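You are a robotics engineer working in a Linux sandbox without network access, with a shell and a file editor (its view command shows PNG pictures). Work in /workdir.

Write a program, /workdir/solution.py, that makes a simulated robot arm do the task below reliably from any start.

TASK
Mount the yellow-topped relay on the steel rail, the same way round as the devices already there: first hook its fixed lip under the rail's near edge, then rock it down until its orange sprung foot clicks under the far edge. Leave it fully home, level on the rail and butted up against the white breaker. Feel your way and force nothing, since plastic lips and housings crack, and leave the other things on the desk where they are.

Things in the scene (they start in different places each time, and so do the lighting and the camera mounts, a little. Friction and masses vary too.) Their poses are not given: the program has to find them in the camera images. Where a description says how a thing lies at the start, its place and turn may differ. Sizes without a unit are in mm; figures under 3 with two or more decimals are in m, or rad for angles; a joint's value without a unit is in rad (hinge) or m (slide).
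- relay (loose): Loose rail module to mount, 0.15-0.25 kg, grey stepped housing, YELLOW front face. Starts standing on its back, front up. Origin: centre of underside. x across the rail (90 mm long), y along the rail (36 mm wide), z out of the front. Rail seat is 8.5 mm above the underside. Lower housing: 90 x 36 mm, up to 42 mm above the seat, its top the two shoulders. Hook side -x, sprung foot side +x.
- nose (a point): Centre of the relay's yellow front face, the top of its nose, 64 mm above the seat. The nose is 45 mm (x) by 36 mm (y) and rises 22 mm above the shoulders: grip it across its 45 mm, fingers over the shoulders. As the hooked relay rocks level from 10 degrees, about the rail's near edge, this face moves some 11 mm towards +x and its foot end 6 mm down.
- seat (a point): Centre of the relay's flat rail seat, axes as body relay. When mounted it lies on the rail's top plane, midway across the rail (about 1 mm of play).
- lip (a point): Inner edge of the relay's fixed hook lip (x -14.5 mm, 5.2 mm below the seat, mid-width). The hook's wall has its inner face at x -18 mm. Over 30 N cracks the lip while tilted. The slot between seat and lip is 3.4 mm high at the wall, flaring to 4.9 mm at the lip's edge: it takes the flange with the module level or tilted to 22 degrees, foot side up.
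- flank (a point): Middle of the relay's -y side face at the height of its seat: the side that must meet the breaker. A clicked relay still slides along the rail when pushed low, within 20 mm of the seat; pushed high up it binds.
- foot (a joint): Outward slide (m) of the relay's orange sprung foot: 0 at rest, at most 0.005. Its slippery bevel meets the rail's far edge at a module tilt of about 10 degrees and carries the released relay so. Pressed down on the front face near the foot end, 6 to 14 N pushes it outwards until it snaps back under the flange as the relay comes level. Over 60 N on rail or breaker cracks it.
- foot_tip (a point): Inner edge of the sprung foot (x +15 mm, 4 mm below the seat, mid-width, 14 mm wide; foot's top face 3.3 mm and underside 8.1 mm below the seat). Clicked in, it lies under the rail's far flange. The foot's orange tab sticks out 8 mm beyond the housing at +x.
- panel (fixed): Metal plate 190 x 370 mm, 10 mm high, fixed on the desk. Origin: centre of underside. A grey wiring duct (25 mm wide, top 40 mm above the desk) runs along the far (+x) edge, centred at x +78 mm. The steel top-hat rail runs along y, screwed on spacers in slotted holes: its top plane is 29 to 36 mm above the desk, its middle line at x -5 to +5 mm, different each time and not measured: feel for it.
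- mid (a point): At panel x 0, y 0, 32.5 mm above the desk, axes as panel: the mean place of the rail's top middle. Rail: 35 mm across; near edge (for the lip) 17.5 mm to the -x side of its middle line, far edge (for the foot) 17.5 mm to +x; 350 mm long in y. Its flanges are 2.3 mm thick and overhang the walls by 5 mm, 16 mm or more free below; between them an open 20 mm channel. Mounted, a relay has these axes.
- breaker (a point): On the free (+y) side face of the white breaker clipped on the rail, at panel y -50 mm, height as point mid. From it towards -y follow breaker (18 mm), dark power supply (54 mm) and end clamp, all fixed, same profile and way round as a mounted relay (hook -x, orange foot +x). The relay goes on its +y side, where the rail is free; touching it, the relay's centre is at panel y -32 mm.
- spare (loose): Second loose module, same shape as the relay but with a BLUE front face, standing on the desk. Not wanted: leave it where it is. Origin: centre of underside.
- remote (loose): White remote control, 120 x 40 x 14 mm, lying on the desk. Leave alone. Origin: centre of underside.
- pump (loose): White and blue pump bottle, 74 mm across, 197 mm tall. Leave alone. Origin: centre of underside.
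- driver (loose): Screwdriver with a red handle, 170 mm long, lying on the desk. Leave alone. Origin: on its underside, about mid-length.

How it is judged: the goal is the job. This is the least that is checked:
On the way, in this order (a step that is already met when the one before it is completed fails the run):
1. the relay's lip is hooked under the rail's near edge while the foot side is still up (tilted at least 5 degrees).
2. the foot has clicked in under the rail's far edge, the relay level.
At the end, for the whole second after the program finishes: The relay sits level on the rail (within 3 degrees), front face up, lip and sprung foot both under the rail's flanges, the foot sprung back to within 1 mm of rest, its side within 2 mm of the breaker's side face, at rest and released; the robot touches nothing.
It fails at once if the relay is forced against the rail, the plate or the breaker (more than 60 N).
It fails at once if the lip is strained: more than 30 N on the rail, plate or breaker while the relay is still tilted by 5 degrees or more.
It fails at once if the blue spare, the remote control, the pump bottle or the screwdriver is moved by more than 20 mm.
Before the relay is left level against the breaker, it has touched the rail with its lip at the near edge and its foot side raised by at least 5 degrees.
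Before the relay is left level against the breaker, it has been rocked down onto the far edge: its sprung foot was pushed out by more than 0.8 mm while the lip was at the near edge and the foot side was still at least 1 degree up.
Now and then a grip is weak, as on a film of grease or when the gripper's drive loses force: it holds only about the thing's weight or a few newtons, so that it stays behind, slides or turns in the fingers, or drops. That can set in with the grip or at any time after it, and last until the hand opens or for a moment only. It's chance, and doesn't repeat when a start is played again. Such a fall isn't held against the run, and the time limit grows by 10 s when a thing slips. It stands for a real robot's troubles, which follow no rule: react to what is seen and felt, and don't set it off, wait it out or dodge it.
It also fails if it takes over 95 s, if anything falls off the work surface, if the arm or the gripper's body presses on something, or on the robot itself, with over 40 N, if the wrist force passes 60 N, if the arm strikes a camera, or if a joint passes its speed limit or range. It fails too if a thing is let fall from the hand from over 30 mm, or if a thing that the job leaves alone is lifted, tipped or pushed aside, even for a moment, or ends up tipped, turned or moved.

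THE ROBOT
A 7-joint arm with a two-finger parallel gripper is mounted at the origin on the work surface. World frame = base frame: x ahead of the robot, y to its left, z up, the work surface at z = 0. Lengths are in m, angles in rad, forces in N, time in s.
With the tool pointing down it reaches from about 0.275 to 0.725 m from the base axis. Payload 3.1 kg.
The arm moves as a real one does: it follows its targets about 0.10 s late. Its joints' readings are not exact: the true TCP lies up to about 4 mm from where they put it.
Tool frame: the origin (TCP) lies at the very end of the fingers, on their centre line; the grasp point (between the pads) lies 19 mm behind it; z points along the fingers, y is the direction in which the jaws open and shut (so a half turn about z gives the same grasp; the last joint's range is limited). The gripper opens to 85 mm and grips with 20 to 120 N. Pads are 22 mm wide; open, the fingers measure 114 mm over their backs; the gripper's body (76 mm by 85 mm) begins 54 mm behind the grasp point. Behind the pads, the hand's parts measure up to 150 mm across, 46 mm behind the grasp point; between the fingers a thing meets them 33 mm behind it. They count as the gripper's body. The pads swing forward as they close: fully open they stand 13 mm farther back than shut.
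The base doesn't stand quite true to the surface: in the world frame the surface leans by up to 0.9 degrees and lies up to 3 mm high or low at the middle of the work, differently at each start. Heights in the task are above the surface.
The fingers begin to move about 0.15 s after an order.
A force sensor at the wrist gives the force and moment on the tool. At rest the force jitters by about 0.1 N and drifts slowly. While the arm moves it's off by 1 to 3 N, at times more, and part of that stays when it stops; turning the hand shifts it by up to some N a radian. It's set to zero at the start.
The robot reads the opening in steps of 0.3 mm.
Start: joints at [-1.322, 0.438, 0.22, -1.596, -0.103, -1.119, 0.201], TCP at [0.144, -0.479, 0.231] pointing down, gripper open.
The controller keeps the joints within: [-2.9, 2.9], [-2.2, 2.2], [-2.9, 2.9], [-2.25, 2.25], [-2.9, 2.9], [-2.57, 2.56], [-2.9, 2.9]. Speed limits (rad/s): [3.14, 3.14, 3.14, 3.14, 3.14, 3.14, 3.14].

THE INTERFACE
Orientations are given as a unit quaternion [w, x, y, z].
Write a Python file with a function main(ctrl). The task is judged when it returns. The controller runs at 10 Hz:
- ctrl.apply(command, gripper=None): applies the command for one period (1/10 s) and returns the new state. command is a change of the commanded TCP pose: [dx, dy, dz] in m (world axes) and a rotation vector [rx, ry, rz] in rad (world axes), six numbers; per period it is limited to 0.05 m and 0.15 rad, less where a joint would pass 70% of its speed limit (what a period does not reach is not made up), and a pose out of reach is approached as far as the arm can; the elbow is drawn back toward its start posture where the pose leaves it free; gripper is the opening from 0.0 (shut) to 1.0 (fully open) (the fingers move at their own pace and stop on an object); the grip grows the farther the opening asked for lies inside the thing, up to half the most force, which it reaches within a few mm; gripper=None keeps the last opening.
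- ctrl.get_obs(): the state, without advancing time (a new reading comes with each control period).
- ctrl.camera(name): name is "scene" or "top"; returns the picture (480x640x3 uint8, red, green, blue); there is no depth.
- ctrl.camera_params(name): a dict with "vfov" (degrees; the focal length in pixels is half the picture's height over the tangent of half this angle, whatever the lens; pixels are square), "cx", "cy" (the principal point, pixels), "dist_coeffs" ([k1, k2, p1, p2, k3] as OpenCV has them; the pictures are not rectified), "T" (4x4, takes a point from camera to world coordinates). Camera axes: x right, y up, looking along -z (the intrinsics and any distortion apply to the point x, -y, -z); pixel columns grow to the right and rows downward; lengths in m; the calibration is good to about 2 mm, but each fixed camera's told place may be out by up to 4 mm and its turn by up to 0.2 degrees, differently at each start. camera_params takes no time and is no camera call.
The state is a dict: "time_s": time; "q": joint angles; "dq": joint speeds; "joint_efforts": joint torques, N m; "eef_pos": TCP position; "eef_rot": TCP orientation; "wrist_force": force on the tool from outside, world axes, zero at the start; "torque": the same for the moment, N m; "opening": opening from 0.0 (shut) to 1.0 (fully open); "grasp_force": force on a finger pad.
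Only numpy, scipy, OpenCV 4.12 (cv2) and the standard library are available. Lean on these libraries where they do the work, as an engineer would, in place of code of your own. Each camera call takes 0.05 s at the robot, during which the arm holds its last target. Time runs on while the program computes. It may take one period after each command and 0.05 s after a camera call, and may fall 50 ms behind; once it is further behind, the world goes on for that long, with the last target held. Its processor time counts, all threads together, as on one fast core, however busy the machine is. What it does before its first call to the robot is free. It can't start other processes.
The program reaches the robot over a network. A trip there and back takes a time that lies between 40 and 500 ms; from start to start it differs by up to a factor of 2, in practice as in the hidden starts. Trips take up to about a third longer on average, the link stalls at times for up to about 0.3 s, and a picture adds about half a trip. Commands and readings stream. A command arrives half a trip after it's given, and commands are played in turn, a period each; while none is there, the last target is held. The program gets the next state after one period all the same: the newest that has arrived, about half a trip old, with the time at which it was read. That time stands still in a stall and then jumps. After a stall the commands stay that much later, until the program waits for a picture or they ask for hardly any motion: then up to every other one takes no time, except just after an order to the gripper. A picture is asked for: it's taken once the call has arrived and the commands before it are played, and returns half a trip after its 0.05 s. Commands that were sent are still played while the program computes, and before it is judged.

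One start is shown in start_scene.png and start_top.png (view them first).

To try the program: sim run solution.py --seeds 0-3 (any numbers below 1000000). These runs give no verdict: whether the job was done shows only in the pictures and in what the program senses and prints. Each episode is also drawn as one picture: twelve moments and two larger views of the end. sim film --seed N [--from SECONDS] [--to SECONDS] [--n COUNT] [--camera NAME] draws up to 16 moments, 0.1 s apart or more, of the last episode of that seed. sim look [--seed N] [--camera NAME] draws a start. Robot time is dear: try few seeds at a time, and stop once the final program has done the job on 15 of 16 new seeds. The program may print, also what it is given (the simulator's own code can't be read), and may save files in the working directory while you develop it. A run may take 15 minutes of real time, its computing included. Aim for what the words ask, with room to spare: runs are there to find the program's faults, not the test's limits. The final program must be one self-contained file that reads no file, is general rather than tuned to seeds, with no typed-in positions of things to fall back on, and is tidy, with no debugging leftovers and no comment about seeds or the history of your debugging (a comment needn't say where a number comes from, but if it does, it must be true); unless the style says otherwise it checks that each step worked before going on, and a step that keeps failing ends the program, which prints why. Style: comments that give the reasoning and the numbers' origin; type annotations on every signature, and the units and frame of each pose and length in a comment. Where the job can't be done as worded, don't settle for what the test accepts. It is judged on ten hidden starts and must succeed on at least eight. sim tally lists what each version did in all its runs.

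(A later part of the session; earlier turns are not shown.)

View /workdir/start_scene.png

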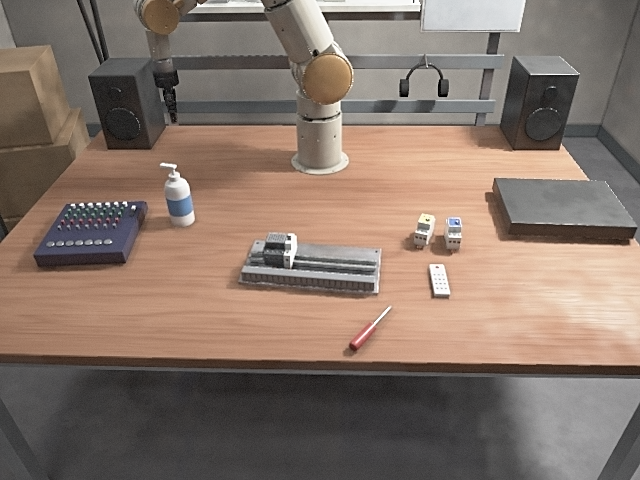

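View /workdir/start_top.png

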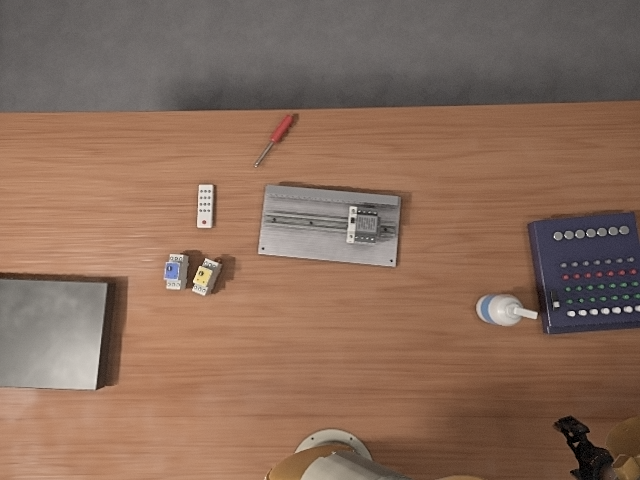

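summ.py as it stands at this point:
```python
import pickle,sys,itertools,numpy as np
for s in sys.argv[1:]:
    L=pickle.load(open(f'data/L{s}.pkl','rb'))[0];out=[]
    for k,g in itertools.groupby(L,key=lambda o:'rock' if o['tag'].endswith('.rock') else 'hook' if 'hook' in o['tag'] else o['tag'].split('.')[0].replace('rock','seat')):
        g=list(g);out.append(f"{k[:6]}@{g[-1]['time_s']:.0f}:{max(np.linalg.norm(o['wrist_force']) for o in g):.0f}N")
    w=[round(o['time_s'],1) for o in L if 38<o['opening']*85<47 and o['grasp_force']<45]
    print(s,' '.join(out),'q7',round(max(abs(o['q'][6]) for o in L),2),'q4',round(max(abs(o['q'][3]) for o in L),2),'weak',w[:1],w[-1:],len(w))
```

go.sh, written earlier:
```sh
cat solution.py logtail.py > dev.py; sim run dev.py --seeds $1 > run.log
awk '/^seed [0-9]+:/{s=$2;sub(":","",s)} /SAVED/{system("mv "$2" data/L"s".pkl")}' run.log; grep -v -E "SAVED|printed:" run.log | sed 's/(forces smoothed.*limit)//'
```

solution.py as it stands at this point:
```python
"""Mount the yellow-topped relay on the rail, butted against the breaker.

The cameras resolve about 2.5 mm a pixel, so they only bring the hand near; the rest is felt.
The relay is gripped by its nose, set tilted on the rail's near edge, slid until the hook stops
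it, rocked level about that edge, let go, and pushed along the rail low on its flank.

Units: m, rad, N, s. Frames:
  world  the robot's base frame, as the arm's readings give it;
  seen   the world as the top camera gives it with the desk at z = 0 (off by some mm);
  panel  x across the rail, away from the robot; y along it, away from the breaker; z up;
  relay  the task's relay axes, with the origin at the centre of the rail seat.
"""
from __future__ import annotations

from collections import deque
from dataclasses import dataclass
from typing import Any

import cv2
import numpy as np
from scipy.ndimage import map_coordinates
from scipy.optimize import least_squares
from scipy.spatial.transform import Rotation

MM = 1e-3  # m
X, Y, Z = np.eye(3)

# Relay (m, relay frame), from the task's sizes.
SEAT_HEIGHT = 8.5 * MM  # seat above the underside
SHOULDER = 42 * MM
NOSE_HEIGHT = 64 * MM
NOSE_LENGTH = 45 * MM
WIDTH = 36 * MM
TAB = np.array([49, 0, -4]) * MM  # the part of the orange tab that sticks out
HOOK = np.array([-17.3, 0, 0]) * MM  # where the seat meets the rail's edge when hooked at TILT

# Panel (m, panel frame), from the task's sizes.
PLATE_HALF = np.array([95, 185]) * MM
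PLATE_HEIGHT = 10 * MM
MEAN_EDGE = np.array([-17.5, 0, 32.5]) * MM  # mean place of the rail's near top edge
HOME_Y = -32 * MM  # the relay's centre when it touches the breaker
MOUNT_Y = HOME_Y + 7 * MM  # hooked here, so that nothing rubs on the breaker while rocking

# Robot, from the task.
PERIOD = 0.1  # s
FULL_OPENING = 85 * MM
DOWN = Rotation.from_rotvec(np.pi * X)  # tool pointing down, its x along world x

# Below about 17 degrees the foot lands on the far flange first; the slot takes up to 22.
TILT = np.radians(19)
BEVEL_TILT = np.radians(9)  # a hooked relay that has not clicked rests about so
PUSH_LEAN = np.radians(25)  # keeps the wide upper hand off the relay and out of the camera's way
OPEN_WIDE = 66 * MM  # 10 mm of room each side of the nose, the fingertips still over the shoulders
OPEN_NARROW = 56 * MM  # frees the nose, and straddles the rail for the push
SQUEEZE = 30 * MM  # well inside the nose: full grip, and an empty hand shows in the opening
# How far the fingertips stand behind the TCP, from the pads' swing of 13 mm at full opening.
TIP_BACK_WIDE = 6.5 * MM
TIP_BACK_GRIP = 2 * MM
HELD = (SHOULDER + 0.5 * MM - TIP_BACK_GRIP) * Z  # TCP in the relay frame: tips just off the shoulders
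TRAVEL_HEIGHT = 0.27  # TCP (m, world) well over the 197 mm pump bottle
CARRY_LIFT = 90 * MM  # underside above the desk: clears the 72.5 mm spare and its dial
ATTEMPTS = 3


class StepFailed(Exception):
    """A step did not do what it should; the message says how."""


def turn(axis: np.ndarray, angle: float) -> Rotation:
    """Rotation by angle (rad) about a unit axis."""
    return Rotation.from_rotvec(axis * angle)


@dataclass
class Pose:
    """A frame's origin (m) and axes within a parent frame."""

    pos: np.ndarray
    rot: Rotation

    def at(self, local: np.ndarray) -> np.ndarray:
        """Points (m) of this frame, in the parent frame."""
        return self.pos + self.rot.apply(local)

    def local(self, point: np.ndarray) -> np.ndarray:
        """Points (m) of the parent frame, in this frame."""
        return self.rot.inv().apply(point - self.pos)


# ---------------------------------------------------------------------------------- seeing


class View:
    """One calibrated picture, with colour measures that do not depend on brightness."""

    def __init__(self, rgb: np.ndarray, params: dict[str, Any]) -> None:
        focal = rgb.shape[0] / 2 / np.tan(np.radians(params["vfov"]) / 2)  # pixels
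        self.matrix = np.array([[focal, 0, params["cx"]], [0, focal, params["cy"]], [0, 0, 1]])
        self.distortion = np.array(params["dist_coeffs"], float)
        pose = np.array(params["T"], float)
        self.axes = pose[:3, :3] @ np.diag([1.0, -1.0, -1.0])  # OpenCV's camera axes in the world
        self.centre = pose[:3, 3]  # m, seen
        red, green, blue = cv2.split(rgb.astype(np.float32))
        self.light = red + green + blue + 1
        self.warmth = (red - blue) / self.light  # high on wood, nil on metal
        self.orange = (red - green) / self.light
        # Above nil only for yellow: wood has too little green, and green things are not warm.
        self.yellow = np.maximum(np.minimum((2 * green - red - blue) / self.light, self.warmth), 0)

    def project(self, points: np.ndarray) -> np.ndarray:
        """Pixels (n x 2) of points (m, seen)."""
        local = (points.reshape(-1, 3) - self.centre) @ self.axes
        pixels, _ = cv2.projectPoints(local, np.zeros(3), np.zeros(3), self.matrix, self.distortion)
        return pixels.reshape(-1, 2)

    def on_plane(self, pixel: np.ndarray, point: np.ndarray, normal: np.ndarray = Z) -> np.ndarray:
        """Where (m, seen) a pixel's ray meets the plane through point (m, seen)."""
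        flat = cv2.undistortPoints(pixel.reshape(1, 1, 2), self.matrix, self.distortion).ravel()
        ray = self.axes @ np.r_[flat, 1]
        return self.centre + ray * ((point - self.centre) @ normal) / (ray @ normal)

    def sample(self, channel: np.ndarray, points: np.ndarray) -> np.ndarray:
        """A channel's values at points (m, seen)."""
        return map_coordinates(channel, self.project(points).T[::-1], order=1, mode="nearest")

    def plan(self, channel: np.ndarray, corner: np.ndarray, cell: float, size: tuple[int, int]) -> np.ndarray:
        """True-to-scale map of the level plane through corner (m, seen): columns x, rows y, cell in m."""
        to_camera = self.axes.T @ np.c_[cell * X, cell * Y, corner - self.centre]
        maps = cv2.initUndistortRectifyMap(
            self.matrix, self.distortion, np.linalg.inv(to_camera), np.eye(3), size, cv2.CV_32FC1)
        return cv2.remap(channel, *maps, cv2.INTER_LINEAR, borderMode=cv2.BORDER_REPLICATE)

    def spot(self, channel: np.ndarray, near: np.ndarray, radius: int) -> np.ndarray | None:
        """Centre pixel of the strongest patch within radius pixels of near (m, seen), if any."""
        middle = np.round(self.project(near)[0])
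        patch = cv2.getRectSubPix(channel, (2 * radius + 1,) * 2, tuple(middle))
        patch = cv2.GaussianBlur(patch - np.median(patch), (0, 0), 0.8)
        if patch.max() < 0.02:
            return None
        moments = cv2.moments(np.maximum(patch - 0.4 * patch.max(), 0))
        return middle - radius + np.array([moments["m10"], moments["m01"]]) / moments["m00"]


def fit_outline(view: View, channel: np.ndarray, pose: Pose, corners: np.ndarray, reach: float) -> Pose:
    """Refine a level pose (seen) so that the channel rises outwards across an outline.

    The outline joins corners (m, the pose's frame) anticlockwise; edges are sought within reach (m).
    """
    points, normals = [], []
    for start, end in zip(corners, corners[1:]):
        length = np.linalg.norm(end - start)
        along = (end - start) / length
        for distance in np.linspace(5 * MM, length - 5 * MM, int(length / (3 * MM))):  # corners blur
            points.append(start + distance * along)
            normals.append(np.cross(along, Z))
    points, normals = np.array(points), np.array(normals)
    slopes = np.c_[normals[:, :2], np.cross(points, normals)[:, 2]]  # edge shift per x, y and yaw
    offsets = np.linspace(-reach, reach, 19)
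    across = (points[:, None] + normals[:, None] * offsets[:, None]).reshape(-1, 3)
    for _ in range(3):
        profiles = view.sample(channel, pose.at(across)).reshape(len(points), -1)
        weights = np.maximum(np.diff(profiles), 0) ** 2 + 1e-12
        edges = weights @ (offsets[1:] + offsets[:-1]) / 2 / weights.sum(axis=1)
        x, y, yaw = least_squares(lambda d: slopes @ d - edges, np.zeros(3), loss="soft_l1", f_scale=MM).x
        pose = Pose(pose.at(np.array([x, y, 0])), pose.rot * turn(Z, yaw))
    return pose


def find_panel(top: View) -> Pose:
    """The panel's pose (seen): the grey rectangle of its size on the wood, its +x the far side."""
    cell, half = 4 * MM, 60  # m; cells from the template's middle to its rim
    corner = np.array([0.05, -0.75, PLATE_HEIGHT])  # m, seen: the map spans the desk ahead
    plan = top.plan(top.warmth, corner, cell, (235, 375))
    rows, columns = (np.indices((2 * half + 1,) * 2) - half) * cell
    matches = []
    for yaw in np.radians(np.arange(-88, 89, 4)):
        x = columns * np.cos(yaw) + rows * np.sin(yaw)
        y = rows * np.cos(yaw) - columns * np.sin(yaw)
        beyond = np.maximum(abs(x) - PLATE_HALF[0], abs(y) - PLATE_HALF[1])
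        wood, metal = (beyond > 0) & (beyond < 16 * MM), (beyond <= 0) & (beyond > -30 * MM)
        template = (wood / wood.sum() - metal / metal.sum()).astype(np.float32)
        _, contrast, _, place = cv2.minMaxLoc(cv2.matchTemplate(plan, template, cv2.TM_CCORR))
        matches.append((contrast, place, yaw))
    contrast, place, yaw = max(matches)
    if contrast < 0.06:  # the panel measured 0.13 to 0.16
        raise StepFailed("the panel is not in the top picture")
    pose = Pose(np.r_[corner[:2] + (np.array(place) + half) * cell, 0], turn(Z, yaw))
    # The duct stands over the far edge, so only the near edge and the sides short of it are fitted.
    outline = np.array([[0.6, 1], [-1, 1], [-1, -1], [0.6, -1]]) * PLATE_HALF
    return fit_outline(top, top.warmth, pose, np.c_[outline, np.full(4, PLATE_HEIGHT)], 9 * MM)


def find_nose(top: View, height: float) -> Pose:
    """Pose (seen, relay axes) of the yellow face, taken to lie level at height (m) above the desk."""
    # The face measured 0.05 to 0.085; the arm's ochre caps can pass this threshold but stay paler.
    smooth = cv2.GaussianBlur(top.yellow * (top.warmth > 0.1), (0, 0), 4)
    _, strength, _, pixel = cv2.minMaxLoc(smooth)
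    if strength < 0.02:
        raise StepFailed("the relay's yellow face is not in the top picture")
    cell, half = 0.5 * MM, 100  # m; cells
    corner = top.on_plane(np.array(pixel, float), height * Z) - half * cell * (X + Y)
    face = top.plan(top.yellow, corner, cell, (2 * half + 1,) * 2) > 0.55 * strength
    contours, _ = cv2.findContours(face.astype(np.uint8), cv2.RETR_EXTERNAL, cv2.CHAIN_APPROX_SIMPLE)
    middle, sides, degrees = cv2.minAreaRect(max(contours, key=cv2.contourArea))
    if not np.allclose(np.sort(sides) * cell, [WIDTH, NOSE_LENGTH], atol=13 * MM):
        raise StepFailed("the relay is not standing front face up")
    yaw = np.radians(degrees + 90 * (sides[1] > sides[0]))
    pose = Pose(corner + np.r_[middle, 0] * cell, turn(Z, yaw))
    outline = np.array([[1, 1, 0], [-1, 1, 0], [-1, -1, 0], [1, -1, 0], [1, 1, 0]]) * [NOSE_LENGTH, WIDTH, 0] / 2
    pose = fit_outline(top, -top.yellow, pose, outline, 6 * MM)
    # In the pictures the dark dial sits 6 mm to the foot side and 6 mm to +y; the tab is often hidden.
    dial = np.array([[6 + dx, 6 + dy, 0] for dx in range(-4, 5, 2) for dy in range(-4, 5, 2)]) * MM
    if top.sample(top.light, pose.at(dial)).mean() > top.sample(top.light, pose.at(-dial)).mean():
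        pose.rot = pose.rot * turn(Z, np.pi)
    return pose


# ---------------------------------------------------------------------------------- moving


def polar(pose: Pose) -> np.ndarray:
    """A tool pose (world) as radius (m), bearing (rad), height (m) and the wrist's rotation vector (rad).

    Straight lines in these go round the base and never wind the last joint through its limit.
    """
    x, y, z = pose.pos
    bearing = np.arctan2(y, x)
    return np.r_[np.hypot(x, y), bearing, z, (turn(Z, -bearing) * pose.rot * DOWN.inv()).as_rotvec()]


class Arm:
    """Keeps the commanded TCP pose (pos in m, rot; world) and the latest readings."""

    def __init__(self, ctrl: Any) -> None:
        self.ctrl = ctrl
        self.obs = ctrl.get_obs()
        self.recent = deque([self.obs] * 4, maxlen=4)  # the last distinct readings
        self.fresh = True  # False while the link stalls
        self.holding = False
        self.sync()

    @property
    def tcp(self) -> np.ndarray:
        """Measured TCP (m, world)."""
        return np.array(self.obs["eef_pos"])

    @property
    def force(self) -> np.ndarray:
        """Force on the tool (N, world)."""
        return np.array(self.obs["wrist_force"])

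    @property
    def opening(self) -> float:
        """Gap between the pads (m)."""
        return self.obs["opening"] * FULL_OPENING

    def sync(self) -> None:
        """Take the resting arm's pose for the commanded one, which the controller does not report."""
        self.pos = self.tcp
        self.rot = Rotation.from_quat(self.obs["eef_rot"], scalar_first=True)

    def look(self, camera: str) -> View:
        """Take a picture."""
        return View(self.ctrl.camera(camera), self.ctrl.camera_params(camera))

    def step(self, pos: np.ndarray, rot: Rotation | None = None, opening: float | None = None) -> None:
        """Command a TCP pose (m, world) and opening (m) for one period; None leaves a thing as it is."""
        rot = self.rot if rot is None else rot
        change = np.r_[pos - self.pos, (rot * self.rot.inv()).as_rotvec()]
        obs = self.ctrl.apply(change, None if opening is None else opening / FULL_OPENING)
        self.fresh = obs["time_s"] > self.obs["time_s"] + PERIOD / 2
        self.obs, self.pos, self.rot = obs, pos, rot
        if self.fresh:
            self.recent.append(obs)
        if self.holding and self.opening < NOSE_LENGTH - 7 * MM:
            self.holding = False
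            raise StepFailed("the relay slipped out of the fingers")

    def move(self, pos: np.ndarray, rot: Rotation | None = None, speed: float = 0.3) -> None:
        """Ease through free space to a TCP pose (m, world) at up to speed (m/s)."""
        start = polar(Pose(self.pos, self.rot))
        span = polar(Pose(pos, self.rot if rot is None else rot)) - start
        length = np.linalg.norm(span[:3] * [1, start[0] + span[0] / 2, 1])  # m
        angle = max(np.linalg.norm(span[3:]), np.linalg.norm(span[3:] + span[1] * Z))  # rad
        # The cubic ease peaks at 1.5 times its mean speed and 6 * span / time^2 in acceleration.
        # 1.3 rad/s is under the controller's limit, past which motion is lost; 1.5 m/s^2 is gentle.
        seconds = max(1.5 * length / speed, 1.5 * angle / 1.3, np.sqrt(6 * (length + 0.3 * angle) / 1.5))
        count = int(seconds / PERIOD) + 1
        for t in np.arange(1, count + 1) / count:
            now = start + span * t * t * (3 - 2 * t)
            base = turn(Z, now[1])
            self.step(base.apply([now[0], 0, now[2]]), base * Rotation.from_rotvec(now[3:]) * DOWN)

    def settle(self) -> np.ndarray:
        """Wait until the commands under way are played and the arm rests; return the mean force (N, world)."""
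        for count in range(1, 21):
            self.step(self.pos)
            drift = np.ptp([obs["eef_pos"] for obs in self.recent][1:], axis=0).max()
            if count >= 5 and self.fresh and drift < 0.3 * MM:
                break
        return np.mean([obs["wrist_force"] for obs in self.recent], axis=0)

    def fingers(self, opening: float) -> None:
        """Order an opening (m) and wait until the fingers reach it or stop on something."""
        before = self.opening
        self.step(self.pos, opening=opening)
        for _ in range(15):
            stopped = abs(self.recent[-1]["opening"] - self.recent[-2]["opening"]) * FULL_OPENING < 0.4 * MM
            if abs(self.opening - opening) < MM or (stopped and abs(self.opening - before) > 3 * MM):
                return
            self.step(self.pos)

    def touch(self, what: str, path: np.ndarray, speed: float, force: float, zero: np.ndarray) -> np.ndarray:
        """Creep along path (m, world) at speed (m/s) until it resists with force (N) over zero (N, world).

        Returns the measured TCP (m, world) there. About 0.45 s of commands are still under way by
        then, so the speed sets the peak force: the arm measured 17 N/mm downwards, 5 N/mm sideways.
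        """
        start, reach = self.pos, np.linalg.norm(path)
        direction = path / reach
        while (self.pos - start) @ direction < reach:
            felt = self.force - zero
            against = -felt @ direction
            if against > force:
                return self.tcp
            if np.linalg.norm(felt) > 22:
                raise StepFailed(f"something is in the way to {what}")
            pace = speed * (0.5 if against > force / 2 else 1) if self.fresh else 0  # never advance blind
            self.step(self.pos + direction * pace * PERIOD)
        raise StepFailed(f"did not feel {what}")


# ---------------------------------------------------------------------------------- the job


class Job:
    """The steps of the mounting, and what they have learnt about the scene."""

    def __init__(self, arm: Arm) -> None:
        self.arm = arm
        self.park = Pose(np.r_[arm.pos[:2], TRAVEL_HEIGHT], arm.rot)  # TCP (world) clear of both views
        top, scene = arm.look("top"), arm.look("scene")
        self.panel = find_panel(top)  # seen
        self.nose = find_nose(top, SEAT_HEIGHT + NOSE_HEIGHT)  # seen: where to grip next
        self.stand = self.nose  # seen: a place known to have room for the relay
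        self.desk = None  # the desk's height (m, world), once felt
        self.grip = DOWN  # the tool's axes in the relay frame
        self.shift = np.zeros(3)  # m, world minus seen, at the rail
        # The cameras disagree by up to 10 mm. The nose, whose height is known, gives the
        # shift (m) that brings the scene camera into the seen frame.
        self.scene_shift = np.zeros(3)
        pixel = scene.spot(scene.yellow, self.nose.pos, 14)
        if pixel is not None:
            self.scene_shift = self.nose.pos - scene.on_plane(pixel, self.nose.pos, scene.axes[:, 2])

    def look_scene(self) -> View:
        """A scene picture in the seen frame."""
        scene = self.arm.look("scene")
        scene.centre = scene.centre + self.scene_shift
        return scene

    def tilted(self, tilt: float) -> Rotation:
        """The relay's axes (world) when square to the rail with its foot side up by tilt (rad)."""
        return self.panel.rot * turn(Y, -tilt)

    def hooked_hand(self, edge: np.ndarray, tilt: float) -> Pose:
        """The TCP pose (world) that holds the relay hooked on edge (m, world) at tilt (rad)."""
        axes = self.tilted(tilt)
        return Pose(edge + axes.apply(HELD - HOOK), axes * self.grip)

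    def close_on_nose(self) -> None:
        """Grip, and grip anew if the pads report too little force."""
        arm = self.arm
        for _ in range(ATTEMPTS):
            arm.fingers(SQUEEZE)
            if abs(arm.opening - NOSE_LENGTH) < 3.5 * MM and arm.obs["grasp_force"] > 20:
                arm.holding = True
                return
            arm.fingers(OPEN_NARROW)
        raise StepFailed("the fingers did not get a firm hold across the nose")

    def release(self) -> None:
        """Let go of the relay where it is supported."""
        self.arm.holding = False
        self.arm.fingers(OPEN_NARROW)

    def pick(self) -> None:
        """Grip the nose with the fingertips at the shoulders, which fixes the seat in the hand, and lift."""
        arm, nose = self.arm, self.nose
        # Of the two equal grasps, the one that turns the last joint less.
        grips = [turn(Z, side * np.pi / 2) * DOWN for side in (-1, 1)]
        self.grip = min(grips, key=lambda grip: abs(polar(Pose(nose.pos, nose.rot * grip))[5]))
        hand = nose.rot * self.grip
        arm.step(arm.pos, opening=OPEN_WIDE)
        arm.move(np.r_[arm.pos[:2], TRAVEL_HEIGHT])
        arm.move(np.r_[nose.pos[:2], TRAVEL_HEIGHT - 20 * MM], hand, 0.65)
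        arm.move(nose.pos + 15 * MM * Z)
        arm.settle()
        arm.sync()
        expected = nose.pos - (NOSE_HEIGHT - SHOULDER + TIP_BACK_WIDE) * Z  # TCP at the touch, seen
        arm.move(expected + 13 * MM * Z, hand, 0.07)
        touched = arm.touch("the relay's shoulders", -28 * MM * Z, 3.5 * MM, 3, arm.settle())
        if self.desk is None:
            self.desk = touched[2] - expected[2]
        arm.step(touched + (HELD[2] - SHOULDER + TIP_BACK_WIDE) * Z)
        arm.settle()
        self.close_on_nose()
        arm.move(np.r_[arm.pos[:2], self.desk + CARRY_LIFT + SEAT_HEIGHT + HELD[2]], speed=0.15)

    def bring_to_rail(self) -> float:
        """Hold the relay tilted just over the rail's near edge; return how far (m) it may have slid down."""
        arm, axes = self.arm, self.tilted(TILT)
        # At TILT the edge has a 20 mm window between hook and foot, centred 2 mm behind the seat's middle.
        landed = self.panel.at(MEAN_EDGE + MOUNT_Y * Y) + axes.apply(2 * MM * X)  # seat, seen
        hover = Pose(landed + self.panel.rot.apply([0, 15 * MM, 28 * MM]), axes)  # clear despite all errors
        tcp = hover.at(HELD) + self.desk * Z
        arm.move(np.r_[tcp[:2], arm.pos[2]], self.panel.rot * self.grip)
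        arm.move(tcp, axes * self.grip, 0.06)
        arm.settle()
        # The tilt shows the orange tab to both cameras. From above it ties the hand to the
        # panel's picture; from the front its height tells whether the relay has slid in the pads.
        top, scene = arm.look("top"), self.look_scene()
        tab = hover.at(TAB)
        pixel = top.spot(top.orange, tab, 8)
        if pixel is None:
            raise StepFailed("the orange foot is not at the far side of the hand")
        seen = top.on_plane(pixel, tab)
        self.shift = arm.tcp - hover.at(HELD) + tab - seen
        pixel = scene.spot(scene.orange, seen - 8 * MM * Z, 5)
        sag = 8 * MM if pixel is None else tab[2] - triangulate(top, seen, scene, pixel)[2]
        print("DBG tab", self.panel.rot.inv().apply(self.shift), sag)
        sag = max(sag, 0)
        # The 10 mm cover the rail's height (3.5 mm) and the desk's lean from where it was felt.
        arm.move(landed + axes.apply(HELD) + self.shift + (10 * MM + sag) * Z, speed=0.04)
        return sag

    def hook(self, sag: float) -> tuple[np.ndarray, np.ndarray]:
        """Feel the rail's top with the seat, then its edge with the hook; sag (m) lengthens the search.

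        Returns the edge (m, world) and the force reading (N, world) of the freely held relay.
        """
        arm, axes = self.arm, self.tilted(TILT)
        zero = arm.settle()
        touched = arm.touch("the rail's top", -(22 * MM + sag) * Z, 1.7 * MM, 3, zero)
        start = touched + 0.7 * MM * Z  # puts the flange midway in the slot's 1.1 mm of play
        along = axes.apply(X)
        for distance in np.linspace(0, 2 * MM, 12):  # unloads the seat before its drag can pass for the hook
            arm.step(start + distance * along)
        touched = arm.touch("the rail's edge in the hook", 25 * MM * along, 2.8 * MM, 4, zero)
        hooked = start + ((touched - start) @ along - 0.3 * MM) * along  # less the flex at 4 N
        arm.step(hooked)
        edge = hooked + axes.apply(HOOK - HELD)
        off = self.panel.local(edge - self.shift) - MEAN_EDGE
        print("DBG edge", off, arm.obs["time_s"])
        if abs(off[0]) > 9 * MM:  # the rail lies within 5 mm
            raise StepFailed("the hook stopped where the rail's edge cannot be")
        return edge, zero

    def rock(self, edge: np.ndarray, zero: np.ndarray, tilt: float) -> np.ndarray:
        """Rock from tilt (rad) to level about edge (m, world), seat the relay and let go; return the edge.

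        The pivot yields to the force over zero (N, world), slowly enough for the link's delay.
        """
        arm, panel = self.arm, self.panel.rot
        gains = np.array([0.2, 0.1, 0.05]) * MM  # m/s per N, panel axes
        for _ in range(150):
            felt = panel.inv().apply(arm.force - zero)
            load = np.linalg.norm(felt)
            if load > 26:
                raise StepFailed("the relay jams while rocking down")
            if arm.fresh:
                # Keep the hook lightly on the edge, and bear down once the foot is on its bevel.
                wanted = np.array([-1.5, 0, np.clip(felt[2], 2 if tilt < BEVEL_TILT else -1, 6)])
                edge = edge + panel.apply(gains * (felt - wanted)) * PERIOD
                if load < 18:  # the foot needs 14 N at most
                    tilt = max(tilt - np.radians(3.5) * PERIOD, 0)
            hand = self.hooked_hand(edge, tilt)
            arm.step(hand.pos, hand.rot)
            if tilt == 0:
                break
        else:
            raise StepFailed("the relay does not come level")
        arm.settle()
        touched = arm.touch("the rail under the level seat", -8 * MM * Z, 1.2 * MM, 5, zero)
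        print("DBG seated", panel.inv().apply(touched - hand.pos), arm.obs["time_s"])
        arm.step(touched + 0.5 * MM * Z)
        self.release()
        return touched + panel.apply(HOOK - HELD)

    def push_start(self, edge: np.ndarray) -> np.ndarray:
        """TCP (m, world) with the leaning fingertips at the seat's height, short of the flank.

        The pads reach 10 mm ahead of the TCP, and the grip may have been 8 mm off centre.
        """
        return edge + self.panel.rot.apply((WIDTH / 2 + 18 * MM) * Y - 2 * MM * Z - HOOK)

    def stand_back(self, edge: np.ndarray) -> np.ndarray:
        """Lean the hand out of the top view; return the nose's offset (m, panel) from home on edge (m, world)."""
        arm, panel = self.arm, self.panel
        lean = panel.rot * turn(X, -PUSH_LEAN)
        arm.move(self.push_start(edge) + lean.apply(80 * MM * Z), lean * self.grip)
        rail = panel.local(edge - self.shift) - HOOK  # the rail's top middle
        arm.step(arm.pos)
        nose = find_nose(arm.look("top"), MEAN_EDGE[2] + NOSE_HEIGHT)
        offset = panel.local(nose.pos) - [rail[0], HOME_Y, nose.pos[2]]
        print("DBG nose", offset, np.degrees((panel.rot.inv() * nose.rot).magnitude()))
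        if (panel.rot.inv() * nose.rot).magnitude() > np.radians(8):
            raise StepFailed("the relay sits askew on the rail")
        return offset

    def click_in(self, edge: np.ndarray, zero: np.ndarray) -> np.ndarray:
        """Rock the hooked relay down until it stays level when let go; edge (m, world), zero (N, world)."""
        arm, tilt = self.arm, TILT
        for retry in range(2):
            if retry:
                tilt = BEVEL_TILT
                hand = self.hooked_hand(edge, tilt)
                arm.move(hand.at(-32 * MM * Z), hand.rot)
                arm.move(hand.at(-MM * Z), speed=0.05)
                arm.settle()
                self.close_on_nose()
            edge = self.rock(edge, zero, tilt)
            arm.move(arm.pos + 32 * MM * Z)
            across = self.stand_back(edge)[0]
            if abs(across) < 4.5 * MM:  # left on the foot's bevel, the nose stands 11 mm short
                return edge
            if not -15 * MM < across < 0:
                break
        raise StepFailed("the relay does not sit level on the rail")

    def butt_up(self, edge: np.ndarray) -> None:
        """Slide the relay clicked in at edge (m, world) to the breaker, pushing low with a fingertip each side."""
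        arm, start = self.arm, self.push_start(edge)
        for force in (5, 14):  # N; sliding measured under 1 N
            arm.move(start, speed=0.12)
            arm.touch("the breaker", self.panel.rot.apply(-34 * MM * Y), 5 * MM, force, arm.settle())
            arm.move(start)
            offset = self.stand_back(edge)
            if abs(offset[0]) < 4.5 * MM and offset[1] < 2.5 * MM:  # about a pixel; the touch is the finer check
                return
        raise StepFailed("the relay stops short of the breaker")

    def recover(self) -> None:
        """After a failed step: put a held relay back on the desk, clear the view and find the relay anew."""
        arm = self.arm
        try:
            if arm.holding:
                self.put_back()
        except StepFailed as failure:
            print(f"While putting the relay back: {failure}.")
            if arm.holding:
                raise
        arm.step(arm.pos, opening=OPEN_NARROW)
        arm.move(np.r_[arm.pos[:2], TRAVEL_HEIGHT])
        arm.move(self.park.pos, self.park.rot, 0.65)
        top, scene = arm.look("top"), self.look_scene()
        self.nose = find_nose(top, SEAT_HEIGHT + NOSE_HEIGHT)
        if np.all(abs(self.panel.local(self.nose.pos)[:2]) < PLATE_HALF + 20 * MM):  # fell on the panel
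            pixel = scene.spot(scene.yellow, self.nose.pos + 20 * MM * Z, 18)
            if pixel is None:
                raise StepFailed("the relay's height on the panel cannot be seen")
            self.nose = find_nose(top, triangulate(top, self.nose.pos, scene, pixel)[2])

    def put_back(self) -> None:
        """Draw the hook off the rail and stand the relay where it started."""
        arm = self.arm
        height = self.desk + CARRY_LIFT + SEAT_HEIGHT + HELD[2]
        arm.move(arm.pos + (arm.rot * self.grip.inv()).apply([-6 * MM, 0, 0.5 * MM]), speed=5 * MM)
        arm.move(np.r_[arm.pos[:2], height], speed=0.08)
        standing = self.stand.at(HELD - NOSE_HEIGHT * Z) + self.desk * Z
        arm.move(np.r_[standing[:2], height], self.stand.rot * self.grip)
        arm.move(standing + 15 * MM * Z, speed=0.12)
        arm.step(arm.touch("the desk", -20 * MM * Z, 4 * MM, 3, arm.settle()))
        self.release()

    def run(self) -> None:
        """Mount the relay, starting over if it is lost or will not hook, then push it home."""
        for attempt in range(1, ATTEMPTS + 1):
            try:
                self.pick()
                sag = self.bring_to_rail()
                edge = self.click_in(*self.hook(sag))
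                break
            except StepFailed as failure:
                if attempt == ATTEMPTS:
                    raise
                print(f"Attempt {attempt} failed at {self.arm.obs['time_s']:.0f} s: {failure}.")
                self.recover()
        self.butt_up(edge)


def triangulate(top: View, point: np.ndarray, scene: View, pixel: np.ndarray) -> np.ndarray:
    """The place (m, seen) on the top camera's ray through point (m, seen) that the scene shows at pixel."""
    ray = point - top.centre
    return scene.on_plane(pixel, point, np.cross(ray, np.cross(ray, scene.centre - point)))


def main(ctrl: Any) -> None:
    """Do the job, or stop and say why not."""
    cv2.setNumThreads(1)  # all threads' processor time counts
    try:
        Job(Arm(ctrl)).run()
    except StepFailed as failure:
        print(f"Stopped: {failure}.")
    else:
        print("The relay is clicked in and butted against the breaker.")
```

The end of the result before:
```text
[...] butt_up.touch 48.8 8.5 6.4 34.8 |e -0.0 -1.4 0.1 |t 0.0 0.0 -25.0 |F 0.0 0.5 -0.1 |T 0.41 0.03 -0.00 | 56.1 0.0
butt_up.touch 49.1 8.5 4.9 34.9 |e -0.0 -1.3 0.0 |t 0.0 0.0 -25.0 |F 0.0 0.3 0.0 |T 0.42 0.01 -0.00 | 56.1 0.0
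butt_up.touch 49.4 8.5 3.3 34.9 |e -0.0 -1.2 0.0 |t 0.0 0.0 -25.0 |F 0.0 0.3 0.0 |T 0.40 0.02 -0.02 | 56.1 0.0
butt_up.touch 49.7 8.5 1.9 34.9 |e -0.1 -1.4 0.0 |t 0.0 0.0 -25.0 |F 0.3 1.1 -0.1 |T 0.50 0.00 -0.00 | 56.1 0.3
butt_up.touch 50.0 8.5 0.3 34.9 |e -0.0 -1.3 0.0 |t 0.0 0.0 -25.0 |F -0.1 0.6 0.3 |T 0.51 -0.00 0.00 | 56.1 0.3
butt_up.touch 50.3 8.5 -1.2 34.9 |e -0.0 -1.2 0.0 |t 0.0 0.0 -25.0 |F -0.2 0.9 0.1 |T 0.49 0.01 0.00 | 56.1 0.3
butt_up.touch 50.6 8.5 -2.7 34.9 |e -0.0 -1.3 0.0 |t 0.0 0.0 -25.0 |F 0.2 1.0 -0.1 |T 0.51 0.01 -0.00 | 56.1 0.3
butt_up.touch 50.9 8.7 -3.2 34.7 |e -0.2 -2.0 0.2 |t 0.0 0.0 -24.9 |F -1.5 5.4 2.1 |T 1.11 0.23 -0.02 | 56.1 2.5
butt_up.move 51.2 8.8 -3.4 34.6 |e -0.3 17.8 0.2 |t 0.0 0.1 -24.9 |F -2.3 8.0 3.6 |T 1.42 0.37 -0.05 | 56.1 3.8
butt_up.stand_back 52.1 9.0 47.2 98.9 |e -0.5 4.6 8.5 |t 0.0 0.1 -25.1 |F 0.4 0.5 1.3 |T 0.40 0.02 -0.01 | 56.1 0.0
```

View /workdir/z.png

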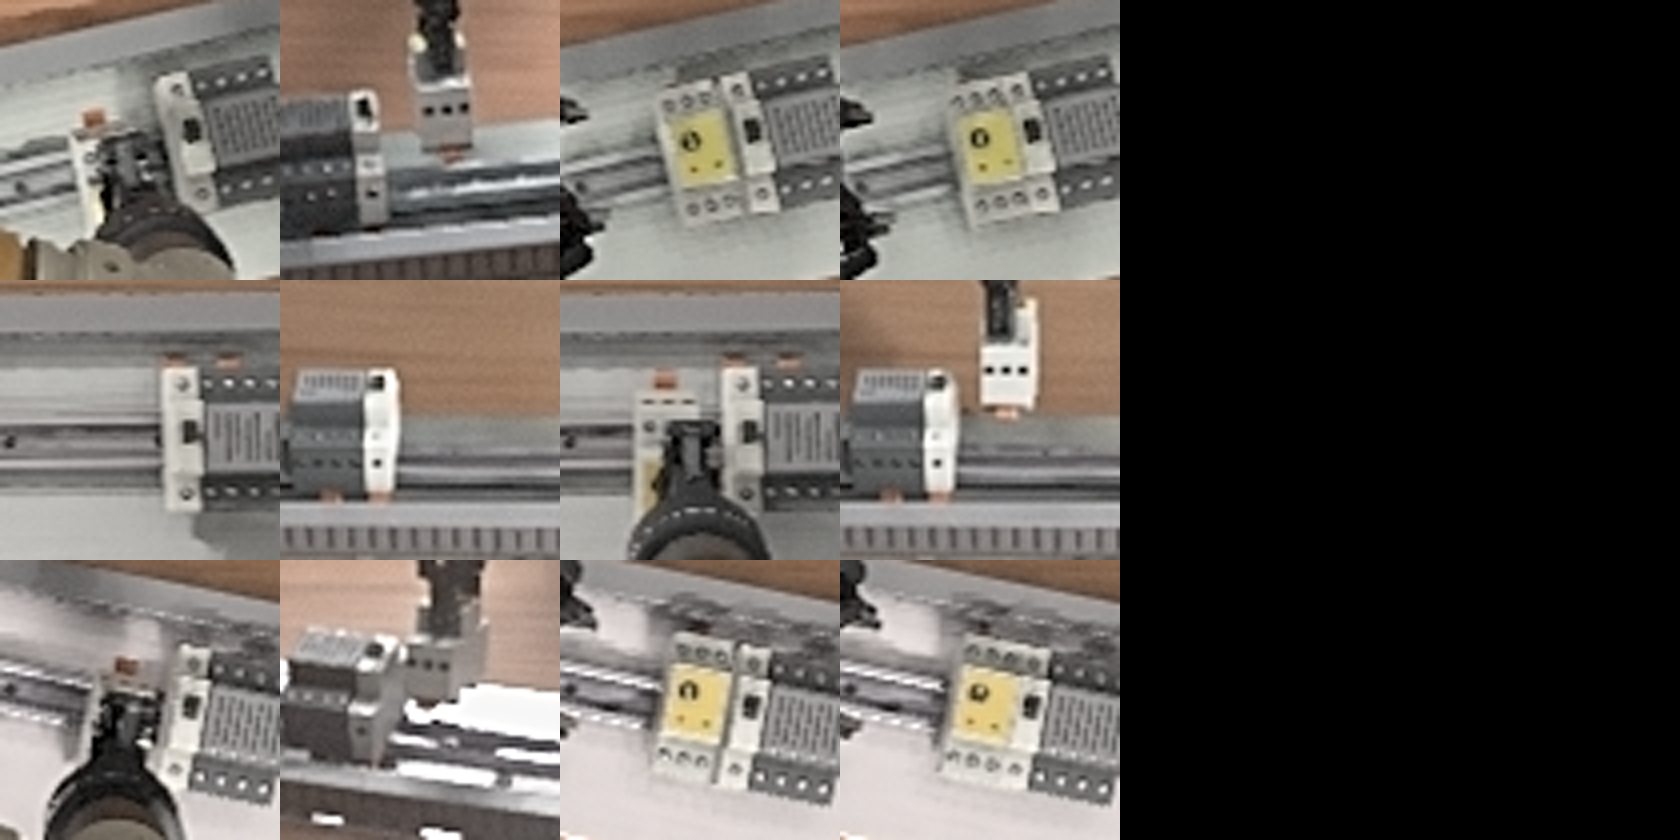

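```bash
cd /workdir; cat > ed.py <<'E'
def edit(*pairs):
    s=open('solution.py').read()
    for a,b in pairs:
        assert s.count(a)==1,(s.count(a),a)
        s=s.replace(a,b)
    open('solution.py','w').write(s)
E
python3 - <<'E'
from ed import edit
edit(
("TAB = np.array([49, 0, -4]) * MM  # the part of the orange tab that sticks out","TAB = np.array([47, 0, -4]) * MM  # middle of the orange tab as the pictures show it"),
("HOME_Y + 7 * MM","HOME_Y + 10 * MM"),
("OPEN_WIDE = 66 * MM  # 10 mm","OPEN_WIDE = 72 * MM  # 13 mm"),
("from the pads' swing of 13 mm at full opening.\nTIP_BACK_WIDE = 6.5","estimated from the pads' swing of 13 mm at full opening.\nTIP_BACK_WIDE = 9"),
("SHOULDER + 0.5 * MM - TIP","SHOULDER + MM - TIP"),
("TRAVEL_HEIGHT = 0.27","TRAVEL_SPEED = 0.42  # m/s, under the controller's 0.5, past which motion is lost\nTRAVEL_HEIGHT = 0.27"),
("[1, start[0] + span[0] / 2, 1]","[1, start[0] + max(span[0], 0), 1]"),
("self.park.rot, 0.65","self.park.rot, TRAVEL_SPEED"),
("""hand, 0.65)
        arm.move(nose.pos + 15 * MM * Z)
        arm.settle()
        arm.sync()
""","""hand, TRAVEL_SPEED)
        arm.arrive(nose.pos + 15 * MM * Z, hand)
"""),
("""    def fingers(self""",'''    def arrive(self, pos: np.ndarray, rot: Rotation) -> None:
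        """Move to a TCP pose (m, world) and make sure from the readings that the arm is over it."""
        for _ in range(ATTEMPTS):
            self.move(pos, rot)
            self.settle()
            self.sync()
            if np.linalg.norm((self.pos - pos)[:2]) < 4 * MM:
                return
        raise StepFailed("the arm cannot reach the relay")

    def fingers(self'''),
("""        if self.desk is None:
            self.desk = touched[2] - expected[2]
""",""),
("""        self.close_on_nose()
        arm.move(np.r_""","""        self.close_on_nose()
        if self.desk is None:
            self.desk = touched[2] - expected[2]
        arm.move(np.r_"""),
("""            against = -felt @ direction
""","""            against = -felt @ direction
            if sliding_on is not None:
                against -= 0.6 * max(felt @ sliding_on, 0)  # a generous friction for plastic on steel
"""),
("force: float, zero: np.ndarray) -> np.ndarray:","force: float, zero: np.ndarray,\n              sliding_on: np.ndarray | None = None) -> np.ndarray:"),
("5 N/mm sideways.\n","5 N/mm sideways.\n        sliding_on is the normal (world) of a surface whose drag must not count as the touch.\n"),
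("""        for distance in np.linspace(0, 2 * MM, 12):  # unloads the seat before its drag can pass for the hook
            arm.step(start + distance * along)
        touched = arm.touch("the rail's edge in the hook", 25 * MM * along, 2.8 * MM, 4, zero)""",
"""        arm.step(start)
        touched = arm.touch("the rail's edge in the hook", 27 * MM * along, 2.8 * MM, 4, zero, axes.apply(Z))"""),
("1.2 * MM, 5, zero","1.2 * MM, 4, zero"),
("arm.step(touched + 0.5 * MM * Z)","arm.step(touched + 1.5 * MM * Z)"),
("-34 * MM * Y","-37 * MM * Y"),
)
E
bash go.sh 2-3; python3 summ.py 2 3; bash go.sh 5-9; python3 summ.py 5 6 7 8 9
```

```text
seed 2: ran (55.53 s, 0.06 s of it while the program computed)
  peaks : {'wrist_N': 17.45, 'joint_speed': 0.32}
    DBG tab [-0.0047 -0.004   0.0034] 0.00028645389953335654
    DBG edge [ 0.0024 -0.022  -0.002 ] 38.0917
    DBG seated [-0.0004 -0.0004 -0.0003] 44.0917
    DBG nose [-0.0009  0.0063  0.    ] 2.787334123725975
    DBG nose [-0.0014 -0.0033  0.    ] 0.35347310141287197
    The relay is clicked in and butted against the breaker.
seed 3: ran (54.12 s, 0.06 s of it while the program computed)
  peaks : {'wrist_N': 28.41, 'joint_speed': 0.32}
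    DBG tab [-0.0004 -0.0016 -0.0003] 0.00029929272472478674
    DBG edge [-0.0024 -0.0222 -0.0028] 37.6583
    DBG seated [-0.0004 -0.0004 -0.0001] 43.6583
    DBG nose [-0.0036  0.0073  0.    ] 3.0622752901032215
    DBG nose [-0.0037  0.0002  0.    ] 2.113503142752387
    The relay is clicked in and butted against the breaker.
seed 2 drawn, picture: /workdir/pics/film_20_2.png
seed 3 drawn, picture: /workdir/pics/film_20_3.png
2 run
2 run@1:0N pick@5:2N arrive@8:2N pick@13:5N run@13:8N pick@14:9N close_@15:13N pick@16:3N bring_@22:3N hook@38:10N rock@44:7N seat@44:8N rock@44:12N releas@45:18N click_@45:2N stand_@46:2N click_@46:1N butt_u@53:10N stand_@54:2N butt_u@54:1N q7 2.34 q4 2.04 weak [] [] 0
3 run@1:0N pick@5:2N arrive@8:2N pick@15:3N run@15:6N pick@16:8N close_@17:2N pick@18:3N bring_@24:4N hook@38:11N rock@43:7N seat@44:15N rock@44:20N releas@44:29N click_@45:1N stand_@46:2N click_@46:0N butt_u@52:14N stand_@52:1N butt_u@52:1N q7 2.26 q4 2.19 weak [] [] 0
seed 5: ran (55.63 s, 0.06 s of it while the program computed)
  peaks : {'wrist_N': 19.29, 'joint_speed': 0.3}
    DBG tab [0.0035 0.0056 0.0023] 0.003347115081103025
    DBG edge [-0.0042 -0.0224 -0.0033] 36.525
    DBG seated [-0.0003 -0.0004 -0.0004] 42.625
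    DBG nose [-0.0001  0.008   0.    ] 1.3642374213371902
    DBG nose [ 0.0005 -0.0021  0.    ] 1.2850045327099247
    The relay is clicked in and butted against the breaker.
seed 6: ran (58.68 s, 0.06 s of it while the program computed)
  peaks : {'wrist_N': 15.45, 'joint_speed': 0.3}
    DBG tab [0.0014 0.0078 0.0068] -0.003533321381056942
    DBG edge [ 0.0075 -0.022  -0.0009] 39.2333
    DBG seated [-0.0003 -0.0002 -0.0003] 45.5333
    DBG nose [0.0011 0.009  0.    ] 0.3783375064832105
    DBG nose [ 0.0012 -0.0003  0.    ] 2.6214212116745137
    The relay is clicked in and butted against the breaker.
seed 7: ran (64.47 s, 0.06 s of it while the program computed)
  peaks : {'wrist_N': 20.99, 'joint_speed': 0.38}
    DBG tab [0.0015 0.0022 0.0051] -0.0008387503269242091
    DBG edge [-0.     -0.0223 -0.0019] 38.025
    DBG seated [-0.0005 -0.0004 -0.0004] 44.425
    DBG nose [-0.0043  0.0071  0.    ] 0.8010528626209563
    DBG nose [-0.0048 -0.0019  0.    ] 1.297618168944246
    DBG nose [-0.0056 -0.0021  0.    ] 0.45161278852330006
    Stopped: the relay stops short of the breaker.
seed 8: stopped at 63.68 s: the force at the wrist passed 60 N (63.68 s, 0.06 s of it while the program computed)
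  peaks : {'wrist_N': 66.6, 'joint_speed': 0.39}
    DBG tab [0.0053 0.0074 0.0013] 4.0356832216231764e-05
    DBG edge [ 0.0019 -0.0221  0.0007] 37.35
    DBG seated [-0.0004 -0.0004 -0.0008] 43.65
    DBG nose [0.0049 0.0056 0.    ] 0.16374138899939447
    Attempt 1 failed at 46 s: the relay does not sit level on the rail.
seed 9: ran (58.71 s, 0.06 s of it while the program computed)
  peaks : {'wrist_N': 17.43, 'joint_speed': 0.36}
    DBG tab [-0.0023  0.0068 -0.0007] 0.002726806889906175
    DBG edge [ 0.0028 -0.0221  0.0075] 38.3
    DBG seated [-0.0002  0.0013 -0.0009] 44.9
    DBG nose [0.0005 0.0102 0.    ] 3.268361898686018
    DBG nose [ 0.0002 -0.0015  0.    ] 0.7656243955349081
    The relay is clicked in and butted against the breaker.
seed 5 drawn, picture: /workdir/pics/film_25_5.png
seed 6 drawn, picture: /workdir/pics/film_25_6.png
seed 7 drawn, picture: /workdir/pics/film_25_7.png
seed 8 drawn, picture: /workdir/pics/film_25_8.png
seed 9 drawn, picture: /workdir/pics/film_25_9.png
5 run
5 run@1:0N pick@4:3N arrive@6:1N pick@11:3N run@11:8N pick@12:21N close_@13:6N pick@14:4N bring_@21:4N hook@37:10N rock@42:7N seat@43:4N rock@43:7N releas@43:13N click_@44:1N stand_@45:2N click_@45:1N butt_u@53:13N stand_@54:2N butt_u@54:1N q7 2.22 q4 2.09 weak [12.9] [43.1] 2
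6 run@1:0N pick@5:2N arrive@7:2N pick@10:6N run@10:11N pick@12:13N close_@13:19N pick@14:8N bring_@20:3N hook@39:10N rock@45:9N seat@46:6N rock@46:8N releas@46:15N click_@47:1N stand_@48:2N click_@48:2N butt_u@56:12N stand_@57:1N butt_u@57:1N q7 2.24 q4 1.95 weak [46.1] [46.1] 1
7 run@1:0N pick@5:2N arrive@8:2N pick@13:5N run@13:8N pick@14:19N close_@15:27N pick@16:4N bring_@22:3N hook@38:11N rock@44:7N seat@44:8N rock@45:10N releas@45:17N click_@46:1N stand_@47:2N click_@47:1N butt_u@54:13N stand_@54:2N butt_u@62:21N stand_@63:2N butt_u@63:0N q7 1.66 q4 2.02 weak [] [] 0
Traceback (most recent call last):
  File "/workdir/summ.py", line 3, in <module>
    L=pickle.load(open(f'data/L{s}.pkl','rb'))[0];out=[]
                  ~~~~^^^^^^^^^^^^^^^^^^^^^^^
FileNotFoundError: [Errno 2] No such file or directory: 'data/L8.pkl'
```

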